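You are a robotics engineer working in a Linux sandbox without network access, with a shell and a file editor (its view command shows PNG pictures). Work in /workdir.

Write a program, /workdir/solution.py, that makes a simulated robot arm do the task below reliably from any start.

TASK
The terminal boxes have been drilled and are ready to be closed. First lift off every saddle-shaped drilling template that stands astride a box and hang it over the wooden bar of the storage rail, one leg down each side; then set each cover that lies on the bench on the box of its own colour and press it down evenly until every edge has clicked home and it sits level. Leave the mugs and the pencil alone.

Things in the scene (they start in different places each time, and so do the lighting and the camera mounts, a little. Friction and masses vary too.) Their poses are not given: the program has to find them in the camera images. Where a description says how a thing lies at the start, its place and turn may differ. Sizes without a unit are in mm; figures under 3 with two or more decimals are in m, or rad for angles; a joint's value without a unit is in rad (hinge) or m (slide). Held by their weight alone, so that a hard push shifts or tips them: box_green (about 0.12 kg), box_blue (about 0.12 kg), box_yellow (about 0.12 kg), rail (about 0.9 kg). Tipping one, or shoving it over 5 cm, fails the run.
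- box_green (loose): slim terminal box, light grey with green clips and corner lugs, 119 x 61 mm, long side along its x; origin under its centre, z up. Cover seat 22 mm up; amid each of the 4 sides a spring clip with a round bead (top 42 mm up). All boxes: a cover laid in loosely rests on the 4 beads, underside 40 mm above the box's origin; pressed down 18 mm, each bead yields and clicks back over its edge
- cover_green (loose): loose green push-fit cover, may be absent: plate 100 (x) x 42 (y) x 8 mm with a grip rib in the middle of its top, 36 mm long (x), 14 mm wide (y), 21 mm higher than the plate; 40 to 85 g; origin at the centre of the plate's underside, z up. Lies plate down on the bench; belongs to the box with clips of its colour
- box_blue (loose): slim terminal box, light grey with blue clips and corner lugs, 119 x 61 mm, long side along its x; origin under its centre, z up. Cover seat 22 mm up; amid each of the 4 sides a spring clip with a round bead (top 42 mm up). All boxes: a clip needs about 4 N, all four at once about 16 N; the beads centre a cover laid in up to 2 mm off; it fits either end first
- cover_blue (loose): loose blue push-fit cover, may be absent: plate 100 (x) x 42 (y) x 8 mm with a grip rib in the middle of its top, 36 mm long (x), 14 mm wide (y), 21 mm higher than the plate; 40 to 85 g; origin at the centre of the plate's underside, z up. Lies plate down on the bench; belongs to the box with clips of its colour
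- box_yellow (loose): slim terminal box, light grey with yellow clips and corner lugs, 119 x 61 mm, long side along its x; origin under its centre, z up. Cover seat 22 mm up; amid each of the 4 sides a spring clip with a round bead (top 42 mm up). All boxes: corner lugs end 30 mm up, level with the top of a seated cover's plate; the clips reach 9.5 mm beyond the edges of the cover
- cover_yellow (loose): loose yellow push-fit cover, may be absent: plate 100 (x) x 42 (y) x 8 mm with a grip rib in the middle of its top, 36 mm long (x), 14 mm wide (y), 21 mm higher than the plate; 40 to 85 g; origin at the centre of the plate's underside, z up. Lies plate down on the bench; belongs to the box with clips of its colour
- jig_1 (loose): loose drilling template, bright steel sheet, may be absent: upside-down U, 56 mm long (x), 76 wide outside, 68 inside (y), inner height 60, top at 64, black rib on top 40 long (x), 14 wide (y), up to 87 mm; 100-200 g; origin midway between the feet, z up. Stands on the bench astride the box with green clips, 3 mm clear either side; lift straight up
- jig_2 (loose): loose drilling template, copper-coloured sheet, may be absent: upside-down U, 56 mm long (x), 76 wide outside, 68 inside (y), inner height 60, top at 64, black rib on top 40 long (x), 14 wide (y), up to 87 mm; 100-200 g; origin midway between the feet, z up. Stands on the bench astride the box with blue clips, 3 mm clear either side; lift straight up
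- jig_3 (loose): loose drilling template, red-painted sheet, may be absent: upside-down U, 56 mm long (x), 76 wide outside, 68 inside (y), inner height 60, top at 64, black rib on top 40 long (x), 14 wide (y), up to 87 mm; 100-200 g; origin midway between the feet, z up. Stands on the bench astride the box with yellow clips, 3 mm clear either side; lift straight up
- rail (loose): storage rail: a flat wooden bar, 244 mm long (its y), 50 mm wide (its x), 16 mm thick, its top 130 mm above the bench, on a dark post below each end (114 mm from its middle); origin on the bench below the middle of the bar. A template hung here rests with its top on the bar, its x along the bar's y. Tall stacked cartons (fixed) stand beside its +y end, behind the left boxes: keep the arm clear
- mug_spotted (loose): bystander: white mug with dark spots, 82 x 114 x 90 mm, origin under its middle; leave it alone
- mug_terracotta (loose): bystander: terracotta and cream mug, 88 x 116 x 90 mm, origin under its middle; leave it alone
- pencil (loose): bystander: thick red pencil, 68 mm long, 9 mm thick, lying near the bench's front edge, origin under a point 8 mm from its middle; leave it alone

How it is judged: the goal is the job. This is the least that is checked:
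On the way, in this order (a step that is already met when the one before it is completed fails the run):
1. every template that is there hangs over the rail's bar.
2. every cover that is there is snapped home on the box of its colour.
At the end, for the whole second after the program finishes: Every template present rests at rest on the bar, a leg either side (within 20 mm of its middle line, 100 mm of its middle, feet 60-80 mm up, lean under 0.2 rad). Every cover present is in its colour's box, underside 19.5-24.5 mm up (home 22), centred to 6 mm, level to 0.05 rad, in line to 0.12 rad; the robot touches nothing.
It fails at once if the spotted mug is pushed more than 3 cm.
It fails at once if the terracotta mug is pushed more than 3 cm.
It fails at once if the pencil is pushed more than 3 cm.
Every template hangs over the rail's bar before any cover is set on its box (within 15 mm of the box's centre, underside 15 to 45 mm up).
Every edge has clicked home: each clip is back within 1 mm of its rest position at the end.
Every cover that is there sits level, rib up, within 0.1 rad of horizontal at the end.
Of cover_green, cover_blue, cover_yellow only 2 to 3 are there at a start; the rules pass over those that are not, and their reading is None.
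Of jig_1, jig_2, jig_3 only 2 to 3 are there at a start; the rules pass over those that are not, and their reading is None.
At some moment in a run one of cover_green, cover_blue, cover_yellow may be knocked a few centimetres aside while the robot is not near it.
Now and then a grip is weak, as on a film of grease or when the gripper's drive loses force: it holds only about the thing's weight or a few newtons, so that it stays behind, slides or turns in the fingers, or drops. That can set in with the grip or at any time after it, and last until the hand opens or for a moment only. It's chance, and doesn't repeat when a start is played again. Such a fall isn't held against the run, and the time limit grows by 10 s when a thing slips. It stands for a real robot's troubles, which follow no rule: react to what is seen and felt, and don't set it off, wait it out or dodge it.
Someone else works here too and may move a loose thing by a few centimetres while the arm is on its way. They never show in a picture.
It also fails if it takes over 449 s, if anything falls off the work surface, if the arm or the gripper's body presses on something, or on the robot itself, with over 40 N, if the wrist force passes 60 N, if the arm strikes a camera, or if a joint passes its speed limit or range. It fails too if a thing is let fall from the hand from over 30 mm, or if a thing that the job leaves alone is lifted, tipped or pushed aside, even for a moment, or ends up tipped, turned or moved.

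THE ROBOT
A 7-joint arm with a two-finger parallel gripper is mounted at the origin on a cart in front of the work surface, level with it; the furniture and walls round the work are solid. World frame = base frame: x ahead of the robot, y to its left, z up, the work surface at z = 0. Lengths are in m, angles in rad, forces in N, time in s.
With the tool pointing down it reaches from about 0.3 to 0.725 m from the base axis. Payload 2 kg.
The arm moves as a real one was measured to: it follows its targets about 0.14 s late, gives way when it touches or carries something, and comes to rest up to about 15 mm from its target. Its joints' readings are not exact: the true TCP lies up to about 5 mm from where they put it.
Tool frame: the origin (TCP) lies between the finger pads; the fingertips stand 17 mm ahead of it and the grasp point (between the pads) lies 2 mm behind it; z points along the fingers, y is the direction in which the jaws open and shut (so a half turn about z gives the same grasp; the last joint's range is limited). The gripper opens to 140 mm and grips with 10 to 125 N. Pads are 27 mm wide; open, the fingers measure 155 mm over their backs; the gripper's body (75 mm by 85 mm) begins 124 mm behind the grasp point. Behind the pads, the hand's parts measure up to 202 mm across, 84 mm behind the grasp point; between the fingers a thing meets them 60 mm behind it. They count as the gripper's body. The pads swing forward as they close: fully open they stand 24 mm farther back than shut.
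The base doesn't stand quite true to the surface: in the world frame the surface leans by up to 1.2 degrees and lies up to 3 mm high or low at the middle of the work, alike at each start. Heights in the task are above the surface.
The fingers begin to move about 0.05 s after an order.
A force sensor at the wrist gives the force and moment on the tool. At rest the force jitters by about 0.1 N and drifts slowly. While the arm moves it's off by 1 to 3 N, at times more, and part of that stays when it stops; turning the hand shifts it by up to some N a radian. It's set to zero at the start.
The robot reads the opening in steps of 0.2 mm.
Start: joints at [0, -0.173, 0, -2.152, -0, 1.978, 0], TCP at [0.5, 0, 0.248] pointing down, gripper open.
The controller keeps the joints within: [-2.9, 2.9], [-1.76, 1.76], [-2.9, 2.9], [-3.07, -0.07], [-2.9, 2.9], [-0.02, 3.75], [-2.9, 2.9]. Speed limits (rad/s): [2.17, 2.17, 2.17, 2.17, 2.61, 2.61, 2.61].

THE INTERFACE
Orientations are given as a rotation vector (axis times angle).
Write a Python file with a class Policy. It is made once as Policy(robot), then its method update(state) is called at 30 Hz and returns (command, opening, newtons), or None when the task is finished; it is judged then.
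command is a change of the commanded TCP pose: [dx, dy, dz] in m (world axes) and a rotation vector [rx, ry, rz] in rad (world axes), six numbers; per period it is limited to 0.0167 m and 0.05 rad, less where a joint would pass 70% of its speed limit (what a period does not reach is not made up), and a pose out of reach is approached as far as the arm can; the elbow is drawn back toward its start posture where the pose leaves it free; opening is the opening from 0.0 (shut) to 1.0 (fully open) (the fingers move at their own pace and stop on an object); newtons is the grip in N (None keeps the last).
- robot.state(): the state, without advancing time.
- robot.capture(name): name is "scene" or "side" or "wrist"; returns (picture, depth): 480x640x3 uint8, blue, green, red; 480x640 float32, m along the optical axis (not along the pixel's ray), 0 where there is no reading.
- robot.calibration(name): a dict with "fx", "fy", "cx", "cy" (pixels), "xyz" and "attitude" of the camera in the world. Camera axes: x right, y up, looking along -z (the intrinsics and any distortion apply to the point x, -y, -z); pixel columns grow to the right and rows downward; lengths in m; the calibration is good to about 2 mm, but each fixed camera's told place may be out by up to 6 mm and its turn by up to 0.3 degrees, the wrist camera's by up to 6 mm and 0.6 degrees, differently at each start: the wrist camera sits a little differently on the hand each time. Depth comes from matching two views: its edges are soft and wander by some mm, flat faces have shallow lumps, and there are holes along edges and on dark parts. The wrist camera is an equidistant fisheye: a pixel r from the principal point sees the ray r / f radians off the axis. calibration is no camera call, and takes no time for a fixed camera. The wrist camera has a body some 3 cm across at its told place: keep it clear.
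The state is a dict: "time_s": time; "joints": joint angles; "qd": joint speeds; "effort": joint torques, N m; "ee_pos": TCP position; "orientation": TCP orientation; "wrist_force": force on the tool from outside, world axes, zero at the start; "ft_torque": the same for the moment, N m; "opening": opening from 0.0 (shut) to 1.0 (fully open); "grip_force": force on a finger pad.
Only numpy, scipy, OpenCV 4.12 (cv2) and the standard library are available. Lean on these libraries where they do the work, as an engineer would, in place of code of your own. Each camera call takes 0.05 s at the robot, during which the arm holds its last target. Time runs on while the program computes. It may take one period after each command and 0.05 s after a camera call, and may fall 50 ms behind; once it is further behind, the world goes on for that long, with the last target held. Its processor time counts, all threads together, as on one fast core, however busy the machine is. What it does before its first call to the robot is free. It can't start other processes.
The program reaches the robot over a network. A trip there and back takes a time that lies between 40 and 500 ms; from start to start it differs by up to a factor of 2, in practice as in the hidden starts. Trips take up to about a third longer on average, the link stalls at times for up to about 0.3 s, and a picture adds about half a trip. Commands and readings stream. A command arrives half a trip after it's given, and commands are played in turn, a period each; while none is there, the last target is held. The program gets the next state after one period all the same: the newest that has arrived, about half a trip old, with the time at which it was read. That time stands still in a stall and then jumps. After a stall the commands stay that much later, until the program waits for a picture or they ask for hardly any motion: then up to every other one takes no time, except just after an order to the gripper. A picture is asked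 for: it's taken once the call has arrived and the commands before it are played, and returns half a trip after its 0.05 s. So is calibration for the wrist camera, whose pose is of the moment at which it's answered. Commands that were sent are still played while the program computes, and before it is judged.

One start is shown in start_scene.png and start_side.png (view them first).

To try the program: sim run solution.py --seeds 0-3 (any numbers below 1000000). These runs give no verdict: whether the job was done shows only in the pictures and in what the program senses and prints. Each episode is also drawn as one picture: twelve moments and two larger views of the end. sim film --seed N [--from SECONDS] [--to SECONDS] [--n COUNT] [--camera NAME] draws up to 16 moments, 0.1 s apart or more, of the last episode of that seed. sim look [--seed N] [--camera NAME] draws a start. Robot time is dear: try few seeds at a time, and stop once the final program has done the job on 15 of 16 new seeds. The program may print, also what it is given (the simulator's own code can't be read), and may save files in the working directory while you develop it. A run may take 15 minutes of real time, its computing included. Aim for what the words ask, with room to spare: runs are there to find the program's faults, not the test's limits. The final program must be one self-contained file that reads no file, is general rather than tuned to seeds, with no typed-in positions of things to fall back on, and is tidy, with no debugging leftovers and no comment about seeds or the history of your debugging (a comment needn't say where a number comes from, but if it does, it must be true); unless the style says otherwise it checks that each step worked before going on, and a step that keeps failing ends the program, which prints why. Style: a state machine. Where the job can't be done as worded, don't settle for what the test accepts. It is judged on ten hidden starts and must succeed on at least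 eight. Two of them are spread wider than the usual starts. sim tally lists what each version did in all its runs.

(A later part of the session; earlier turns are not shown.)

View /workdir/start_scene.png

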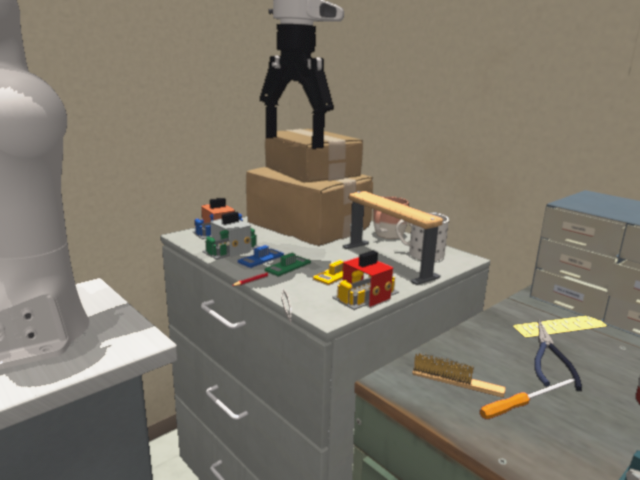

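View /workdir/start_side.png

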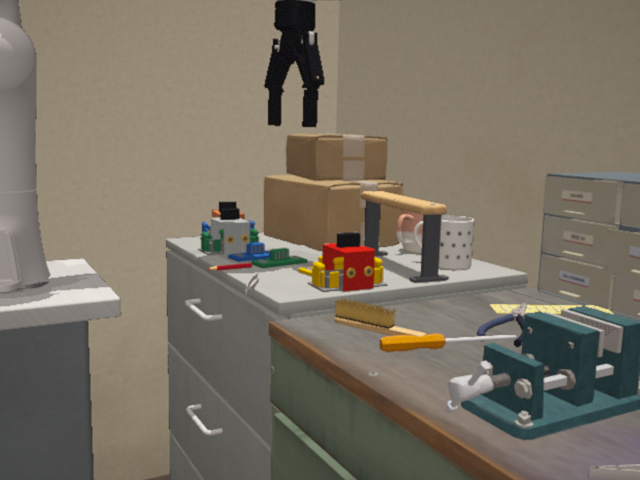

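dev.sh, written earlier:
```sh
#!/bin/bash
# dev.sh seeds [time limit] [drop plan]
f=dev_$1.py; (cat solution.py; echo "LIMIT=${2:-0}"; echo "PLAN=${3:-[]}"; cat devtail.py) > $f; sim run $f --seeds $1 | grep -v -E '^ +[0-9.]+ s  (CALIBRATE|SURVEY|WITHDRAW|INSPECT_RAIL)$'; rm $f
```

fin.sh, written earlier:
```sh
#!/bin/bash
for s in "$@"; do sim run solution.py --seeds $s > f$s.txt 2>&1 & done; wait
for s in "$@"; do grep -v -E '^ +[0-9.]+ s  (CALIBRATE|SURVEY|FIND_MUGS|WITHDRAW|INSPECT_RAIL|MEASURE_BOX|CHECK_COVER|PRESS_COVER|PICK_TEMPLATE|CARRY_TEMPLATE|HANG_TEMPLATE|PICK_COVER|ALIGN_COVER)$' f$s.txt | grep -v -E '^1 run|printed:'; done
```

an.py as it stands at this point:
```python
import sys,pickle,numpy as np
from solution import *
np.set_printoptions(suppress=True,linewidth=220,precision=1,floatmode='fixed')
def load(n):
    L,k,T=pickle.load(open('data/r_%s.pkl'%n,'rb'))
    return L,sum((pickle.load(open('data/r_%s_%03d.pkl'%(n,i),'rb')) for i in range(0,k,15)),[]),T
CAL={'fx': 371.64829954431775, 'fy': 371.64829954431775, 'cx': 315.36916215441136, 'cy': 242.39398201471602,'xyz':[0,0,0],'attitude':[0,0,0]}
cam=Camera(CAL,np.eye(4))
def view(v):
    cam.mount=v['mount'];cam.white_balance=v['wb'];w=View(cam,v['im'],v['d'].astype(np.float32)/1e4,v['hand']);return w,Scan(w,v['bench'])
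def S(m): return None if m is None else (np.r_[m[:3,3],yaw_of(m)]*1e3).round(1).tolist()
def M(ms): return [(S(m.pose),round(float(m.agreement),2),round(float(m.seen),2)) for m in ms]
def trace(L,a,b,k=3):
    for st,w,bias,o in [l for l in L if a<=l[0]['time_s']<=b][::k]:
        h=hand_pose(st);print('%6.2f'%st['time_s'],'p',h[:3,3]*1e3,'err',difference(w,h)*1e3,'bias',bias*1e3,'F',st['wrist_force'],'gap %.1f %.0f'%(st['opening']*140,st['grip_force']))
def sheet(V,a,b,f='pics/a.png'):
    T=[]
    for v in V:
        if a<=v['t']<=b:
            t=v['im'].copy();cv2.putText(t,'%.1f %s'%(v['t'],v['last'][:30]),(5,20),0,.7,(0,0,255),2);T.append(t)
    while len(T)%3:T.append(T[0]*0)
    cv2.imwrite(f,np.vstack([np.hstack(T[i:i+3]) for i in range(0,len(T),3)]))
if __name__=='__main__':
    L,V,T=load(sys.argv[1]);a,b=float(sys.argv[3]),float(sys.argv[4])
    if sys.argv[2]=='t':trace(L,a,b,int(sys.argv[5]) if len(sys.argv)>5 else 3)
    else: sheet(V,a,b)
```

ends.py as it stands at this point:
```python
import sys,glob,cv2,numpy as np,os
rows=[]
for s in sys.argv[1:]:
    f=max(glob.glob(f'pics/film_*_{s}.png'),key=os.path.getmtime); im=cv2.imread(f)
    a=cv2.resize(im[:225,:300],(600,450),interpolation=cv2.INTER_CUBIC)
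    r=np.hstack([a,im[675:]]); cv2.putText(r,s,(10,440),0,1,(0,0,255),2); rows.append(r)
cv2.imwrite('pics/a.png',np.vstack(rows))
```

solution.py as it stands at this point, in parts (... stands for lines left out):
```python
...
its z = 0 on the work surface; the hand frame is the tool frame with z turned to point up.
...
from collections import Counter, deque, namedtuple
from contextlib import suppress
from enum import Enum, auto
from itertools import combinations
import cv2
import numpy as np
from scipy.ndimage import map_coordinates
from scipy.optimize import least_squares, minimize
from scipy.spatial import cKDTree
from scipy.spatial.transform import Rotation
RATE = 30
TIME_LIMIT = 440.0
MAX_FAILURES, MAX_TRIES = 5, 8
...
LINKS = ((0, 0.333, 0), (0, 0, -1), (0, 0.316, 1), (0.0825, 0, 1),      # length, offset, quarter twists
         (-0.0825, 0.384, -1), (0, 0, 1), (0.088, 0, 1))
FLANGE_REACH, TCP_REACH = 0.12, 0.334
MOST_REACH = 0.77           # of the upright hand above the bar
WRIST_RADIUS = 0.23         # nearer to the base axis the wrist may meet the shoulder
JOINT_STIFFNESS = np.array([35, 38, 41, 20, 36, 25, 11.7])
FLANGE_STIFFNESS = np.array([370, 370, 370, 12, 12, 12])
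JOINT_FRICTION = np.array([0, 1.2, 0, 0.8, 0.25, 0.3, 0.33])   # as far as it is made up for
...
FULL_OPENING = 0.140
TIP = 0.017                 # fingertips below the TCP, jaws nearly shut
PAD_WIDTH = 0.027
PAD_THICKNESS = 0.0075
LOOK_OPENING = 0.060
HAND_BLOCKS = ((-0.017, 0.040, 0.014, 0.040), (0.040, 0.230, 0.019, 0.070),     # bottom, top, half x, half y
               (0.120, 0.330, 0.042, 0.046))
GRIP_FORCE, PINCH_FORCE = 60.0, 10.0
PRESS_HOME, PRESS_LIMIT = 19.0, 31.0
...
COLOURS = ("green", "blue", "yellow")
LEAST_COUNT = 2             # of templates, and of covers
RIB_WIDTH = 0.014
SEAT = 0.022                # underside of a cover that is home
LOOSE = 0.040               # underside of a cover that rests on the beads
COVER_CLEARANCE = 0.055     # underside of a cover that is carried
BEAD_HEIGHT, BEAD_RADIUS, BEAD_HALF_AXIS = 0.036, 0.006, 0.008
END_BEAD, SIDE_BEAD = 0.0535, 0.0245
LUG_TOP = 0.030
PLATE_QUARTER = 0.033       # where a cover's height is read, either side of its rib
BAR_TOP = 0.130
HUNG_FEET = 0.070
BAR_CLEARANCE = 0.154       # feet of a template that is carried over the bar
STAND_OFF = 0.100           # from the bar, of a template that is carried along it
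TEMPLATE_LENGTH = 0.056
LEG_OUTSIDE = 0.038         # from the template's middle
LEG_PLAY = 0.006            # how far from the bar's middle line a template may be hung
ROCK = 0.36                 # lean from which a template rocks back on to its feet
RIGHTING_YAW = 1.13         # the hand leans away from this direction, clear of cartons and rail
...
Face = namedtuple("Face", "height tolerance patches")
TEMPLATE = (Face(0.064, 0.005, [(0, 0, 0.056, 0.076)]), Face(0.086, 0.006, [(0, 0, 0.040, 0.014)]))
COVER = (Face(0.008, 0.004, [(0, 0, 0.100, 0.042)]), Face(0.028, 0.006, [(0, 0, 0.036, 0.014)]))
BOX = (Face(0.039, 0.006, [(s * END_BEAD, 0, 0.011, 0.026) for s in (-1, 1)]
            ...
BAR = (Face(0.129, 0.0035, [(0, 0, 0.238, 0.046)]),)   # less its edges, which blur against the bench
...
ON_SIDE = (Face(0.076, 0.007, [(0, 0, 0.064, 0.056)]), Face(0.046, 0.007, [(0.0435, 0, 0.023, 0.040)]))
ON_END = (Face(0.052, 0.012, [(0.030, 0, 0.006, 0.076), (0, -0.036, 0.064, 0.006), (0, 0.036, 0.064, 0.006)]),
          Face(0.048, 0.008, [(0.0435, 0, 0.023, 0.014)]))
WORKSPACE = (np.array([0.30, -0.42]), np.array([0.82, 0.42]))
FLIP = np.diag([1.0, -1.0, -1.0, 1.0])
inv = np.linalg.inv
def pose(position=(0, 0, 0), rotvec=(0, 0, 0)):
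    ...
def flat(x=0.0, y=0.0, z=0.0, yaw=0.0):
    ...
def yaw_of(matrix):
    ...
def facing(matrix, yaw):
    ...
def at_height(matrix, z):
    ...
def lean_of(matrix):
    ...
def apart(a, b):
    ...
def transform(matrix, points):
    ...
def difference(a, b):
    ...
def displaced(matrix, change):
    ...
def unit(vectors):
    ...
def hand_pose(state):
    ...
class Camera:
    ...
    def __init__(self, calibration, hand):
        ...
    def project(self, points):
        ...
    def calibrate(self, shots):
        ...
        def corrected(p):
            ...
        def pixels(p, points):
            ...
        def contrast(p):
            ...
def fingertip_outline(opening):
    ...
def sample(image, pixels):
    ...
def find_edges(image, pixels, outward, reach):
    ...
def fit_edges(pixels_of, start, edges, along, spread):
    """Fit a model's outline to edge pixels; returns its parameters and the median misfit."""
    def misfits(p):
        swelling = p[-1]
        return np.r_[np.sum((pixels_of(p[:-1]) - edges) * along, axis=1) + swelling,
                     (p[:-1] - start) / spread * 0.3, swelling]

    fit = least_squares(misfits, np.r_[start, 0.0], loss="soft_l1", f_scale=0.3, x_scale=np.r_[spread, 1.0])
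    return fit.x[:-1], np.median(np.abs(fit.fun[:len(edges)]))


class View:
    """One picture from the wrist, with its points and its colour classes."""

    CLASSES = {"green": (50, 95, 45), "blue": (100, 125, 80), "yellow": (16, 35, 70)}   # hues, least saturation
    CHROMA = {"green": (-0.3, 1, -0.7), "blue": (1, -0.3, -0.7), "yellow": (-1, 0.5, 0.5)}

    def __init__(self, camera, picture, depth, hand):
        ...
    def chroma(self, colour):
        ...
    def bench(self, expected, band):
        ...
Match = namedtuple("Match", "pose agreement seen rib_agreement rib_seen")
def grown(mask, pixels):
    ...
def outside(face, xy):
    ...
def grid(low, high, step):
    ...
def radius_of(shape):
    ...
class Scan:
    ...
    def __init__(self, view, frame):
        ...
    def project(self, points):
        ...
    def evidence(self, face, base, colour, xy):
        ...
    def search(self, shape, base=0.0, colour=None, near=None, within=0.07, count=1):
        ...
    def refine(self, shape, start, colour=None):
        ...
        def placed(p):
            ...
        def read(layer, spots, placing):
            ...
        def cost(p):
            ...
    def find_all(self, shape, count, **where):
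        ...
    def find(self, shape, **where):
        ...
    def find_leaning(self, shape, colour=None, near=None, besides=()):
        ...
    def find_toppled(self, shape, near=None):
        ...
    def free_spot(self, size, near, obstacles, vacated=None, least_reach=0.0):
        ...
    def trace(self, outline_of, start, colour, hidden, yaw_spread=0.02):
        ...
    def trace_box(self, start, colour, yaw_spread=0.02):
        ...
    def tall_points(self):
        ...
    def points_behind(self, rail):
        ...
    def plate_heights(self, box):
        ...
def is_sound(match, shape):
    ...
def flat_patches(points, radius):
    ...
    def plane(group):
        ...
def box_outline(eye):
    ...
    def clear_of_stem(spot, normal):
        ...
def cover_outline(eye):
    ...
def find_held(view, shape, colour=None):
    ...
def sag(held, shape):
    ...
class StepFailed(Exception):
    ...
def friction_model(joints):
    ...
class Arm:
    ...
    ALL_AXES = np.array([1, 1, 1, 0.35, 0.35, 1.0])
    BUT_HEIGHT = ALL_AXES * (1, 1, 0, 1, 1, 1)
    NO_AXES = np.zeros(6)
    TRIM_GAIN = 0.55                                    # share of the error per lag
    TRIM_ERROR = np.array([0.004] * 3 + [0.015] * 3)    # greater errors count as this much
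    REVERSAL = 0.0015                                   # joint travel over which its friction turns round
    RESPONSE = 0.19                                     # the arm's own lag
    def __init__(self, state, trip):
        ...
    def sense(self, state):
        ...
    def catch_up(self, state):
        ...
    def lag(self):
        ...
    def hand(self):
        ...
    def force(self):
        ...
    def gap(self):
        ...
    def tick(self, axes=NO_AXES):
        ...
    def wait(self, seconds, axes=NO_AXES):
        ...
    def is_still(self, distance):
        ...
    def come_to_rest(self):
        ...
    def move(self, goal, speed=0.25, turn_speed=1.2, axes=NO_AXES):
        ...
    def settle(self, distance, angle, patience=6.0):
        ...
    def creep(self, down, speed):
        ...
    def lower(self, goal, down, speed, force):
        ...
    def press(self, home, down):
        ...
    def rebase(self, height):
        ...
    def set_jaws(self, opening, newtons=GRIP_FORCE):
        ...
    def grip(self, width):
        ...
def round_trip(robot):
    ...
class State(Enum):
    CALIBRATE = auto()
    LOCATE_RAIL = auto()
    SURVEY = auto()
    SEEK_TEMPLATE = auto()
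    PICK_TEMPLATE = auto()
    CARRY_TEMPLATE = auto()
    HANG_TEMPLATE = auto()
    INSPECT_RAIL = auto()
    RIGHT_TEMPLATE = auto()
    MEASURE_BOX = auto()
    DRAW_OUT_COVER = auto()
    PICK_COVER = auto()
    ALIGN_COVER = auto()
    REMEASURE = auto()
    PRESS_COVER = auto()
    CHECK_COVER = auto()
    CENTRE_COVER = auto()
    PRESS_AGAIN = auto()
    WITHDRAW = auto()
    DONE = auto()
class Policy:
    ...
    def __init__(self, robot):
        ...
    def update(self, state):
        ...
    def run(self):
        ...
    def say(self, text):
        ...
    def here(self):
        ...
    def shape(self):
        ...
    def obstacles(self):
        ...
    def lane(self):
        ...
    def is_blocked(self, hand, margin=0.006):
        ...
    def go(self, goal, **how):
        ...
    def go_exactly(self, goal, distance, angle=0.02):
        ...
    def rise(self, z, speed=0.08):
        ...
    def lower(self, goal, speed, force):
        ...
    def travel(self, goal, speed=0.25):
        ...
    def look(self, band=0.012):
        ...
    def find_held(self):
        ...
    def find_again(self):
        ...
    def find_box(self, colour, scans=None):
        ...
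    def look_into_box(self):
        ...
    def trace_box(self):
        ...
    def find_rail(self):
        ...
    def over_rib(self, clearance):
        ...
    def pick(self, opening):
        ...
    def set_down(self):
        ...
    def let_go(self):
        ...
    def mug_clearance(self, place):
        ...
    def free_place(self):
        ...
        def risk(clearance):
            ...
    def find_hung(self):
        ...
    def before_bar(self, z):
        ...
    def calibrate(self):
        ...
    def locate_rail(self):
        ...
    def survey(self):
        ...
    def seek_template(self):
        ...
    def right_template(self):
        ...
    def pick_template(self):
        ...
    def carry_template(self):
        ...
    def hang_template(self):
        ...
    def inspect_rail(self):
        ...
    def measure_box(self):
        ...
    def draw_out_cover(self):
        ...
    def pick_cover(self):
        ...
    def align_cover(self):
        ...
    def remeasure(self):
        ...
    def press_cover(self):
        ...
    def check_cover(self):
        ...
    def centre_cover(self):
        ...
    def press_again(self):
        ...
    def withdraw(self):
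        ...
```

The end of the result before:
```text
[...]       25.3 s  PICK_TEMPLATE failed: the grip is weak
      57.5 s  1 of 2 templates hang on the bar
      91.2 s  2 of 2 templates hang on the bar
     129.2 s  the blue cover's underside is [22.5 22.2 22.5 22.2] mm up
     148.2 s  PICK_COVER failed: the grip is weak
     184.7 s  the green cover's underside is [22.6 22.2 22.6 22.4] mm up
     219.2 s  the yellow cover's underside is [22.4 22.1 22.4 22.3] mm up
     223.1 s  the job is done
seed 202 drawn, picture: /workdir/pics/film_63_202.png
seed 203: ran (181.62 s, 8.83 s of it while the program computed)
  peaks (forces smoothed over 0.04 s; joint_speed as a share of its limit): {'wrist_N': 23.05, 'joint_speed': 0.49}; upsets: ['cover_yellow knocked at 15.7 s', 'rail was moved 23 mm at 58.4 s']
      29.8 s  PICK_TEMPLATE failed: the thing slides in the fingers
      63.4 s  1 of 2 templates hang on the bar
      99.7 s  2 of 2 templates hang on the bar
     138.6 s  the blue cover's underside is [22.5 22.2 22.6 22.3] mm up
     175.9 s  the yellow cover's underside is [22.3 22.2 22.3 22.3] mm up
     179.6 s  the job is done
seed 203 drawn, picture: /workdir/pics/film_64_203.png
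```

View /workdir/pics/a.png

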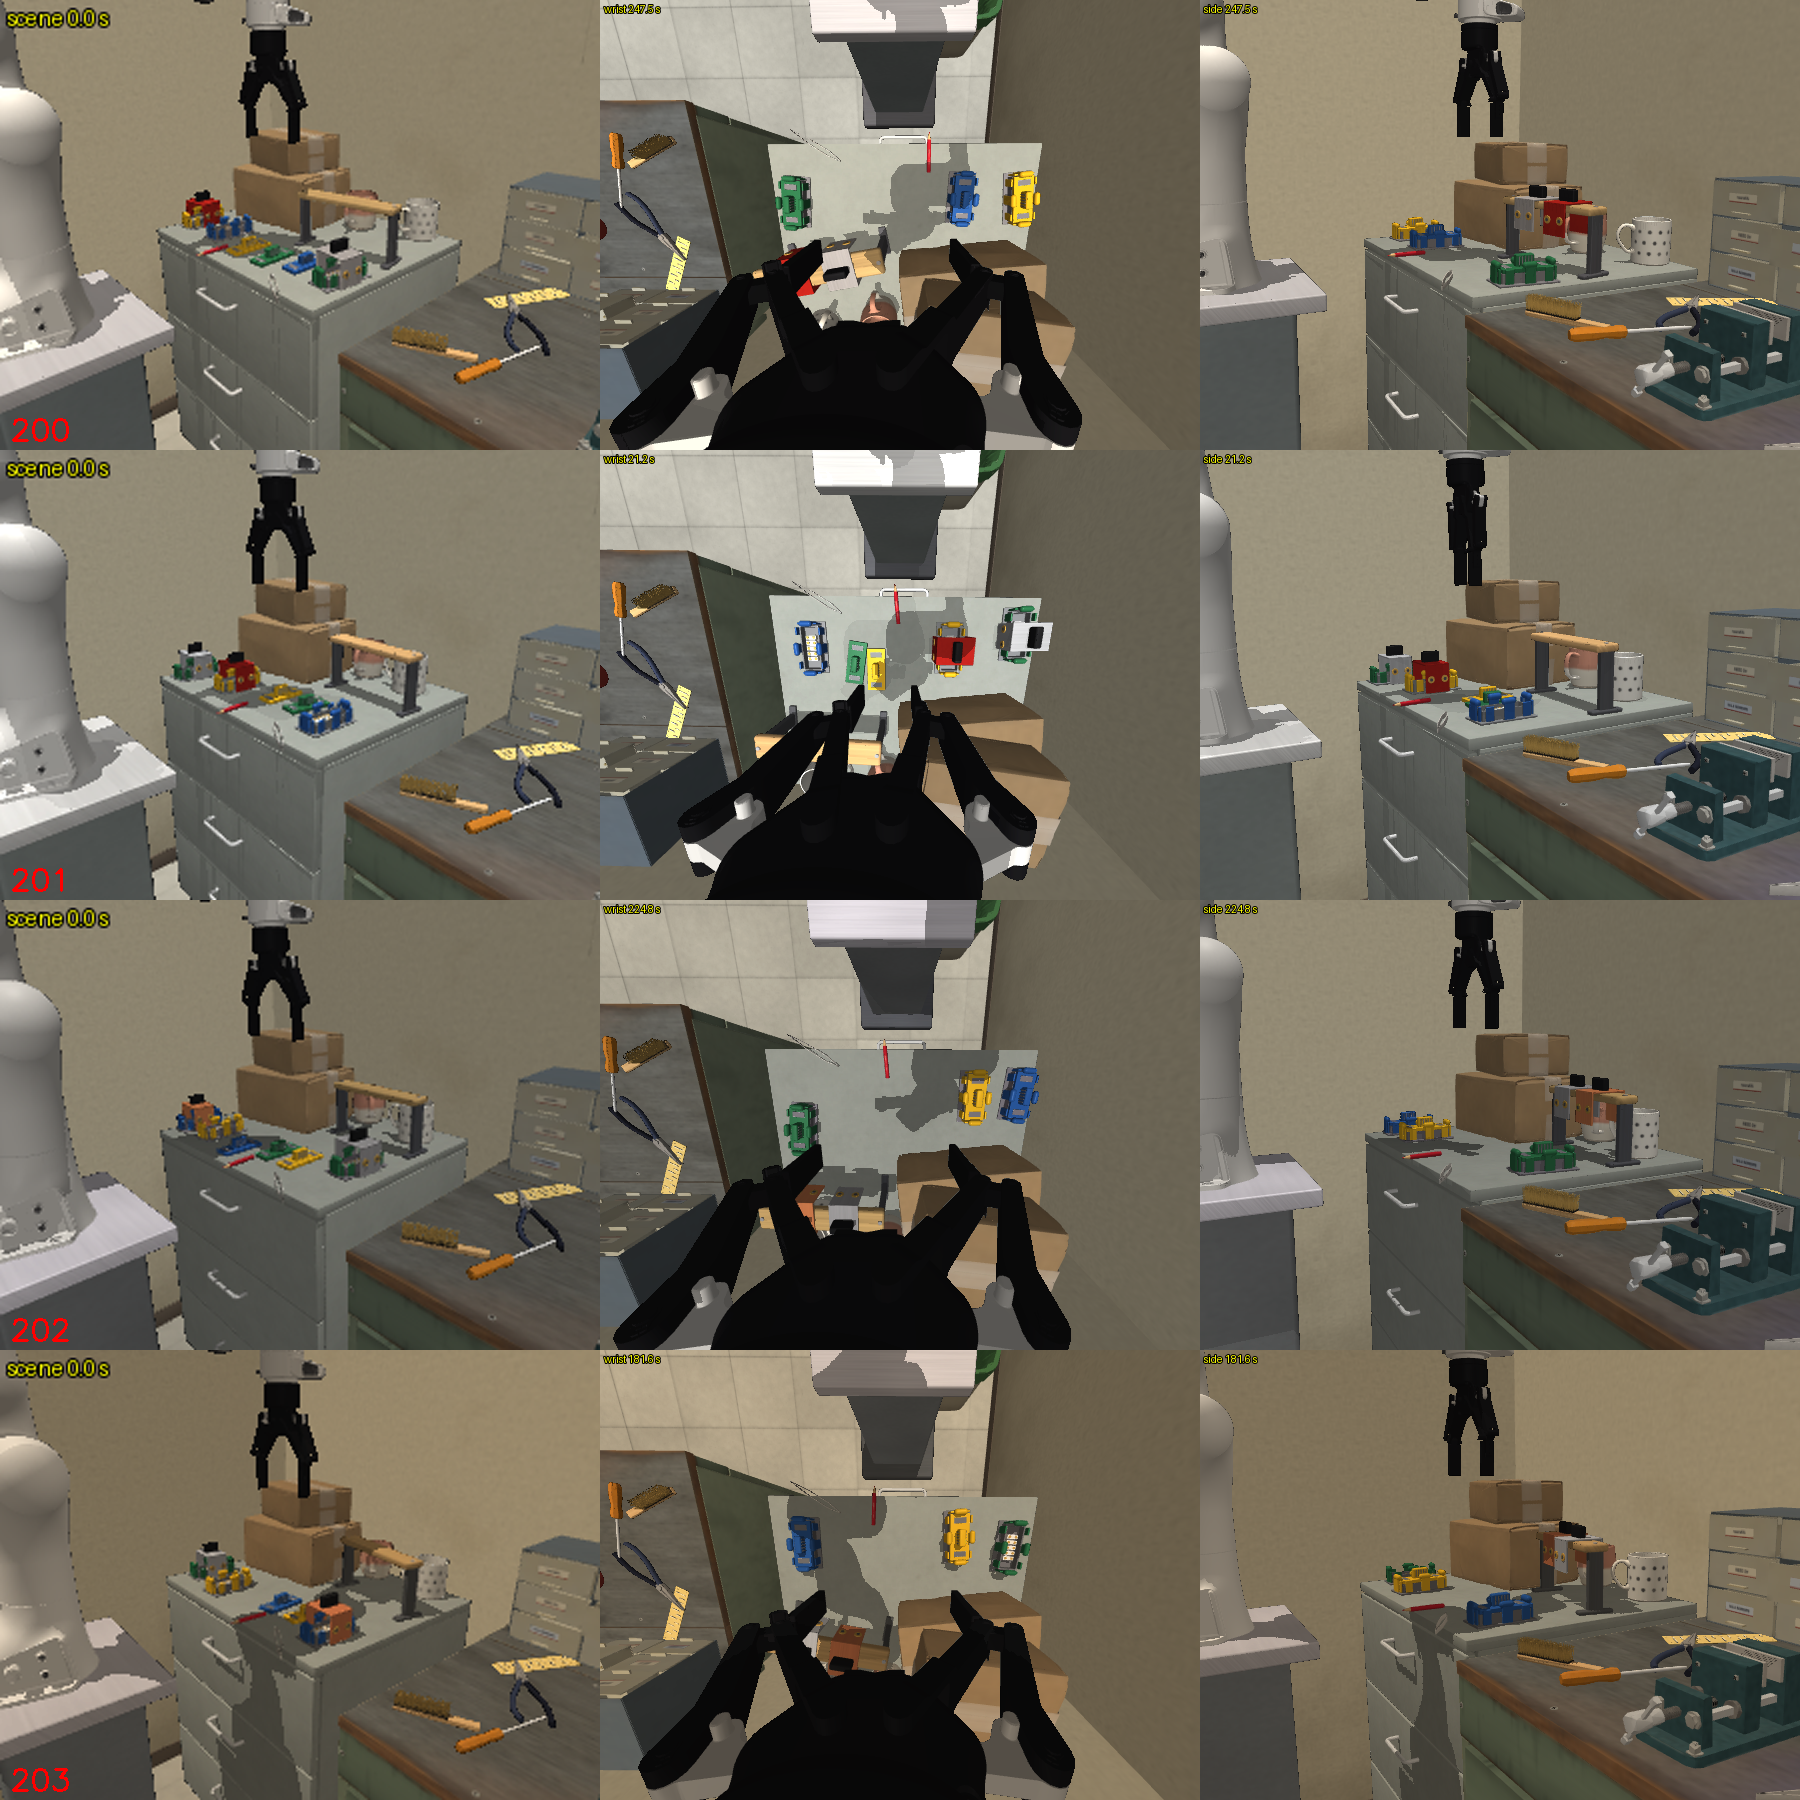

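```bash
cd /workdir && ./dev.sh 201 4.2 | tee o201.txt; cat > m8.py <<'E'
from an import *
import solution,re,sys,glob
def go(n,draw=False):
    L,k,T=pickle.load(open('data/r_%s.pkl'%n,'rb')); V=pickle.load(open('data/r_%s_000.pkl'%n,'rb'))
    gaps=[min(L,key=lambda l:abs(l[0]['time_s']-v['t']+.02))[0]['opening']*.14 for v in V[:2]]
    c=Camera(CAL,np.eye(4)); c.mount=V[0]['mount'].copy(); m0=c.mount.copy()
    fe=solution.fit_edges; rec=[]
    def spy(f,start,edges,along,spread):
        r=fe(f,start,edges,along,spread); rec.append((start,r,edges,f(r[0]),along)); return r
    solution.fit_edges=spy; ok=c.calibrate([(v['im'],g) for v,g in zip(V[:2],gaps)]); solution.fit_edges=fe
    print(n,ok,np.round(np.array(gaps)*1e3,1),[(np.round(s*1e3,1).tolist(),np.round(r[0]*1e3,1).tolist(),round(float(r[1]),2),len(e)) for s,r,e,_,_ in rec])
    if draw:
        ims=[]
        for v in V[:2]:
            im=cv2.resize(v['im'][220:330,190:440],None,fx=7,fy=7,interpolation=cv2.INTER_CUBIC)
            for e,p in zip(rec[-1][2],rec[-1][3]):
                for q,col in((e,(0,0,255)),(p,(0,255,0))): cv2.circle(im,(int((q[0]-190+.5)*7),int((q[1]-220+.5)*7)),2,col,-1)
            ims.append(im)
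        cv2.imwrite('pics/a.png',np.vstack(ims))
go(re.search(r'r_(\d+)',open('o201.txt').read())[1],True)
for f in glob.glob('data/r_*_000.pkl'): go(f.split('_')[1])
E
python3 m8.py
```

View /workdir/pics/a.png

```text
seed 201: ran (5.74 s, 0.24 s of it while the program computed)
  peaks (forces smoothed over 0.04 s; joint_speed as a share of its limit): {'wrist_N': 0.32, 'joint_speed': 0.0}
  printed:
       3.7 s  CALIBRATE failed: the fingertips are not made out in the picture
    LOG data/r_285847.pkl
seed 201 drawn, picture: /workdir/pics/film_67_201.png
1 run
285847 False [140.0  40.0] [([-0.0, -0.0, 0.0, 0.0], [-0.0, 0.0, 0.0, 0.0], 0.87, 96), ([-0.0, 0.0, 0.0, 0.0], [-0.0, 0.0, 0.0, 0.0], 0.75, 80)]
243750 True [140.0  40.0] [([1.0, 5.0, -4.0, 0.0], [1.0, 5.3, -3.4, -0.3], 0.17, 96), ([1.0, 5.3, -3.4, -0.3], [1.0, 5.3, -3.2, 0.2], 0.19, 95)]
284023 True [140.0  40.0] [([1.0, -4.0, -4.0, 0.0], [1.1, -3.7, -2.3, 1.9], 0.12, 96), ([1.1, -3.7, -2.3, 1.9], [1.1, -3.8, -1.6, 2.0], 0.18, 92)]
325444 True [140.0  40.0] [([2.0, 1.0, -4.0, 0.0], [2.6, 0.5, -3.9, 2.3], 0.1, 96), ([2.6, 0.5, -3.9, 2.3], [2.6, 0.5, -3.1, 1.8], 0.14, 93)]
530534 True [140.0  40.0] [([4.0, -0.0, -4.0, 0.0], [4.4, 0.4, -3.8, 6.9], 0.07, 96), ([4.4, 0.4, -3.8, 6.9], [4.4, 0.3, -3.1, 7.7], 0.12, 94)]
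163919 True [140.0  40.0] [([5.0, -1.0, 0.0, 0.0], [6.1, -1.4, -0.5, 4.9], 0.21, 96), ([6.1, -1.4, -0.5, 4.9], [6.1, -1.5, 0.7, 4.8], 0.09, 95)]
974694 True [140.0  40.0] [([-3.0, -1.0, -4.0, 0.0], [-2.6, -1.2, -3.8, 5.2], 0.09, 96), ([-2.6, -1.2, -3.8, 5.2], [-2.6, -1.2, -3.1, 5.1], 0.15, 92)]
593887 True [140.0  40.0] [([-4.0, 4.0, 4.0, 0.0], [-2.5, 3.7, 2.5, -4.4], 0.11, 96), ([-2.5, 3.7, 2.5, -4.4], [-2.5, 3.8, 3.5, -4.2], 0.11, 95)]
285847 False [140.0  40.0] [([-0.0, -0.0, 0.0, 0.0], [-0.0, 0.0, 0.0, 0.0], 0.87, 96), ([-0.0, 0.0, 0.0, 0.0], [-0.0, 0.0, 0.0, 0.0], 0.75, 80)]
458240 True [140.0  40.0] [([-2.0, -1.0, 0.0, 0.0], [-1.6, -1.5, -0.1, -0.1], 0.17, 96), ([-1.6, -1.5, -0.1, -0.1], [-1.6, -1.5, 0.3, -0.8], 0.17, 96)]
531546 True [140.0  40.0] [([-3.0, -0.0, -4.0, 0.0], [-2.6, 0.5, -3.3, 0.8], 0.18, 96), ([-2.6, 0.5, -3.3, 0.8], [-2.6, 0.5, -2.5, 1.7], 0.16, 96)]
87234 True [140.0  40.0] [([-4.0, -3.0, 0.0, 0.0], [-3.9, -2.7, 2.1, 4.0], 0.19, 96), ([-3.9, -2.7, 2.1, 4.0], [-4.0, -2.8, 3.1, 4.1], 0.14, 96)]
```

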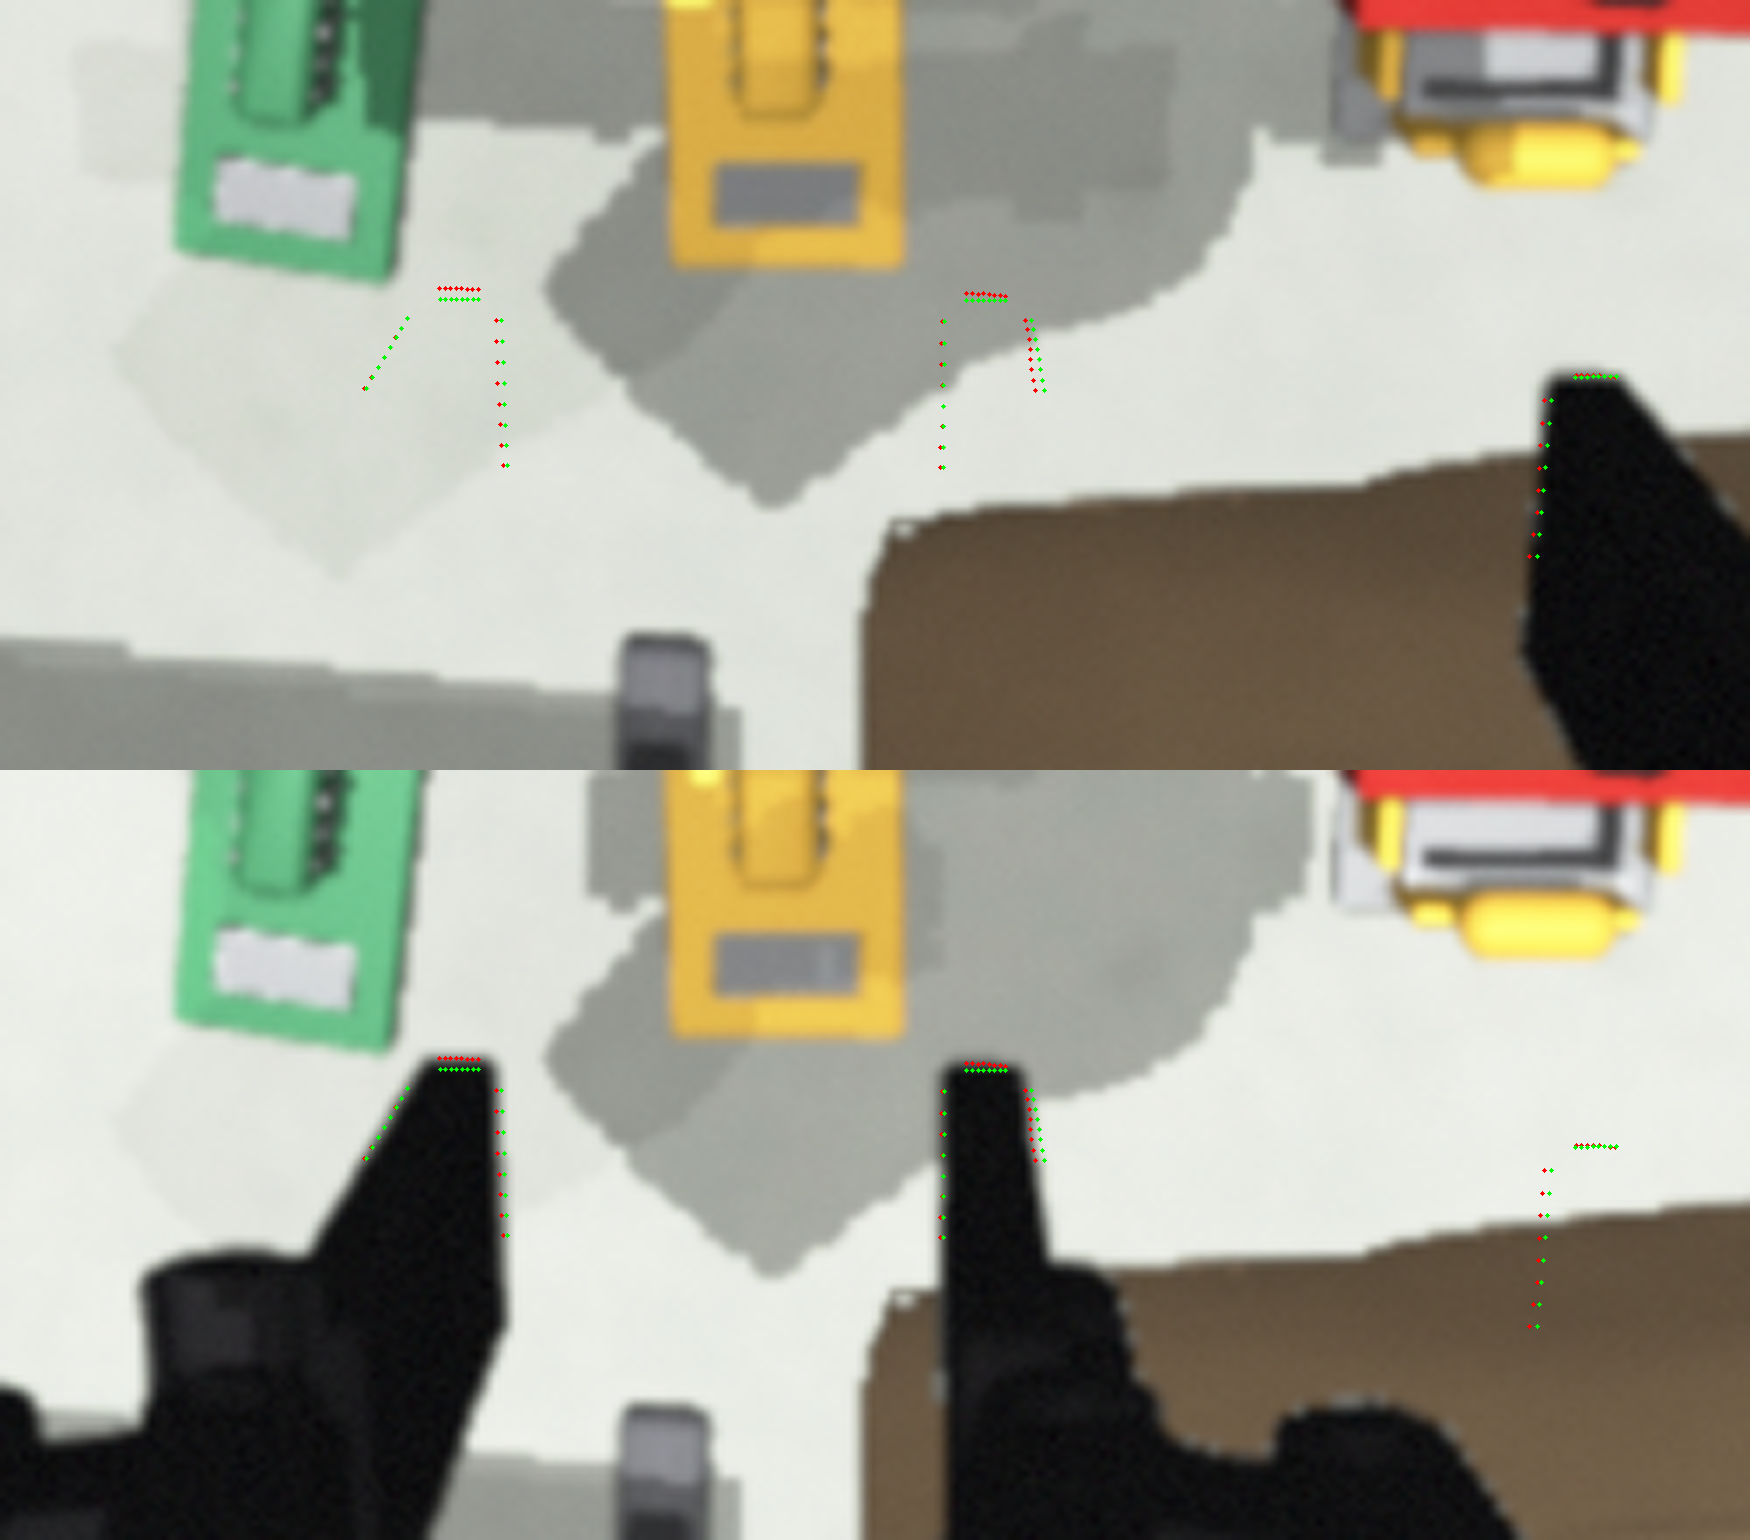

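```bash
cd /workdir && python3 - <<'E'
s=open('solution.py').read()
a=s.index("    def misfits(p):"); b=s.index("class View:")
s=s[:a]+'''    def misfits(p):
        change, swelling = p[:-1], p[-1]
        return np.r_[np.sum((pixels_of(start + change) - edges) * along, axis=1) + swelling,
                     change / spread * 0.3, swelling]

    fit = least_squares(misfits, np.zeros(len(start) + 1), loss="soft_l1", f_scale=0.3, x_scale=np.r_[spread, 1.0])
    return start + fit.x[:-1], np.median(np.abs(fit.fun[:len(edges)]))


'''+s[b:]
open('solution.py','w').write(s)
E
python3 m8.py | cut -c1-200; md5sum solution.py; ./fin.sh 201 204 205 206 && python3 ends.py 201 204 205 206
```

View /workdir/pics/a.png

```text
285847 True [140.0  40.0] [([-0.0, -0.0, 0.0, 0.0], [0.5, 0.6, 1.6, 9.7], 0.18, 96), ([0.5, 0.6, 1.6, 9.7], [0.4, 0.5, 2.9, 10.3], 0.1, 94)]
243750 True [140.0  40.0] [([1.0, 5.0, -4.0, 0.0], [1.0, 5.3, -3.4, -0.3], 0.17, 96), ([1.0, 5.3, -3.4, -0.3], [1.0, 5.3, -3.2, 0.2], 0.19, 95)]
284023 True [140.0  40.0] [([1.0, -4.0, -4.0, 0.0], [1.1, -3.7, -2.3, 1.9], 0.12, 96), ([1.1, -3.7, -2.3, 1.9], [1.1, -3.8, -1.6, 2.0], 0.18, 92)]
325444 True [140.0  40.0] [([2.0, 1.0, -4.0, 0.0], [2.6, 0.5, -3.9, 2.3], 0.1, 96), ([2.6, 0.5, -3.9, 2.3], [2.6, 0.5, -3.1, 1.8], 0.14, 93)]
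530534 True [140.0  40.0] [([4.0, -0.0, -4.0, 0.0], [4.4, 0.4, -3.8, 6.9], 0.07, 96), ([4.4, 0.4, -3.8, 6.9], [4.4, 0.3, -3.1, 7.7], 0.12, 94)]
163919 True [140.0  40.0] [([5.0, -1.0, 0.0, 0.0], [6.1, -1.4, -0.5, 4.9], 0.21, 96), ([6.1, -1.4, -0.5, 4.9], [6.1, -1.5, 0.7, 4.8], 0.09, 95)]
974694 True [140.0  40.0] [([-3.0, -1.0, -4.0, 0.0], [-2.6, -1.2, -3.8, 5.2], 0.09, 96), ([-2.6, -1.2, -3.8, 5.2], [-2.6, -1.2, -3.1, 5.1], 0.15, 92)]
593887 True [140.0  40.0] [([-4.0, 4.0, 4.0, 0.0], [-2.5, 3.7, 2.5, -4.4], 0.11, 96), ([-2.5, 3.7, 2.5, -4.4], [-2.5, 3.8, 3.5, -4.2], 0.11, 95)]
285847 True [140.0  40.0] [([-0.0, -0.0, 0.0, 0.0], [0.5, 0.6, 1.6, 9.7], 0.18, 96), ([0.5, 0.6, 1.6, 9.7], [0.4, 0.5, 2.9, 10.3], 0.1, 94)]
458240 True [140.0  40.0] [([-2.0, -1.0, 0.0, 0.0], [-1.6, -1.5, -0.1, -0.1], 0.17, 96), ([-1.6, -1.5, -0.1, -0.1], [-1.6, -1.5, 0.3, -0.8], 0.17, 96)]
531546 True [140.0  40.0] [([-3.0, -0.0, -4.0, 0.0], [-2.6, 0.5, -3.3, 0.8], 0.18, 96), ([-2.6, 0.5, -3.3, 0.8], [-2.6, 0.5, -2.5, 1.7], 0.16, 96)]
87234 True [140.0  40.0] [([-4.0, -3.0, 0.0, 0.0], [-3.9, -2.7, 2.1, 4.0], 0.19, 96), ([-3.9, -2.7, 2.1, 4.0], [-4.0, -2.8, 3.1, 4.1], 0.14, 96)]
f68d1a6acad66d71aa9d0ec0b8e12bd4  solution.py
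seed 201: ran (159.27 s, 8.68 s of it while the program computed)
  peaks (forces smoothed over 0.04 s; joint_speed as a share of its limit): {'wrist_N': 23.31, 'joint_speed': 0.49}; upsets: ['cover_yellow knocked at 11.5 s']
      42.3 s  1 of 2 templates hang on the bar
      77.7 s  2 of 2 templates hang on the bar
     119.1 s  the green cover's underside is [22.2 22.1 22.1 22.4] mm up
     153.8 s  the yellow cover's underside is [22.2 22.3 22.2 22.3] mm up
     157.2 s  the job is done
seed 201 drawn, picture: /workdir/pics/film_68_201.png
seed 204: ran (200.3 s, 9.9 s of it while the program computed)
  peaks (forces smoothed over 0.04 s; joint_speed as a share of its limit): {'wrist_N': 22.89, 'joint_speed': 0.49}; upsets: ['cover_green knocked at 31.8 s']
      44.9 s  1 of 3 templates hang on the bar
      79.2 s  2 of 3 templates hang on the bar
     116.4 s  3 of 3 templates hang on the bar
     158.4 s  the blue cover's underside is [22.4 22.4 22.4 22.1] mm up
     194.2 s  the green cover's underside is [22.5 22.2 22.3 22.2] mm up
     198.3 s  the job is done
seed 204 drawn, picture: /workdir/pics/film_71_204.png
seed 205: ran (189.45 s, 10.43 s of it while the program computed)
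  peaks (forces smoothed over 0.04 s; joint_speed as a share of its limit): {'wrist_N': 23.13, 'joint_speed': 0.49}; upsets: ['rail was moved 21 mm at 9.7 s', 'cover_blue knocked at 14.3 s']
      46.1 s  1 of 2 templates hang on the bar
      82.4 s  2 of 2 templates hang on the bar
     102.8 s  PICK_COVER failed: the grip is weak
     144.1 s  the yellow cover's underside is [22.2 22.1 22.5 22.3] mm up
     183.6 s  the blue cover's underside is [22.1 22.1 22.5 22.3] mm up
     187.4 s  the job is done
seed 205 drawn, picture: /workdir/pics/film_69_205.png
seed 206: ran (157.97 s, 8.4 s of it while the program computed)
  peaks (forces smoothed over 0.04 s; joint_speed as a share of its limit): {'wrist_N': 22.36, 'joint_speed': 0.49}; upsets: ['rail was moved 22 mm at 27.5 s', 'cover_blue knocked at 63.9 s']
      42.3 s  1 of 2 templates hang on the bar
      76.4 s  2 of 2 templates hang on the bar
     113.6 s  the green cover's underside is [22.3 22.2 22.2 22.4] mm up
     151.5 s  the blue cover's underside is [22.2 22.3 22.3 22. ] mm up
     156.0 s  the job is done
seed 206 drawn, picture: /workdir/pics/film_70_206.png
```

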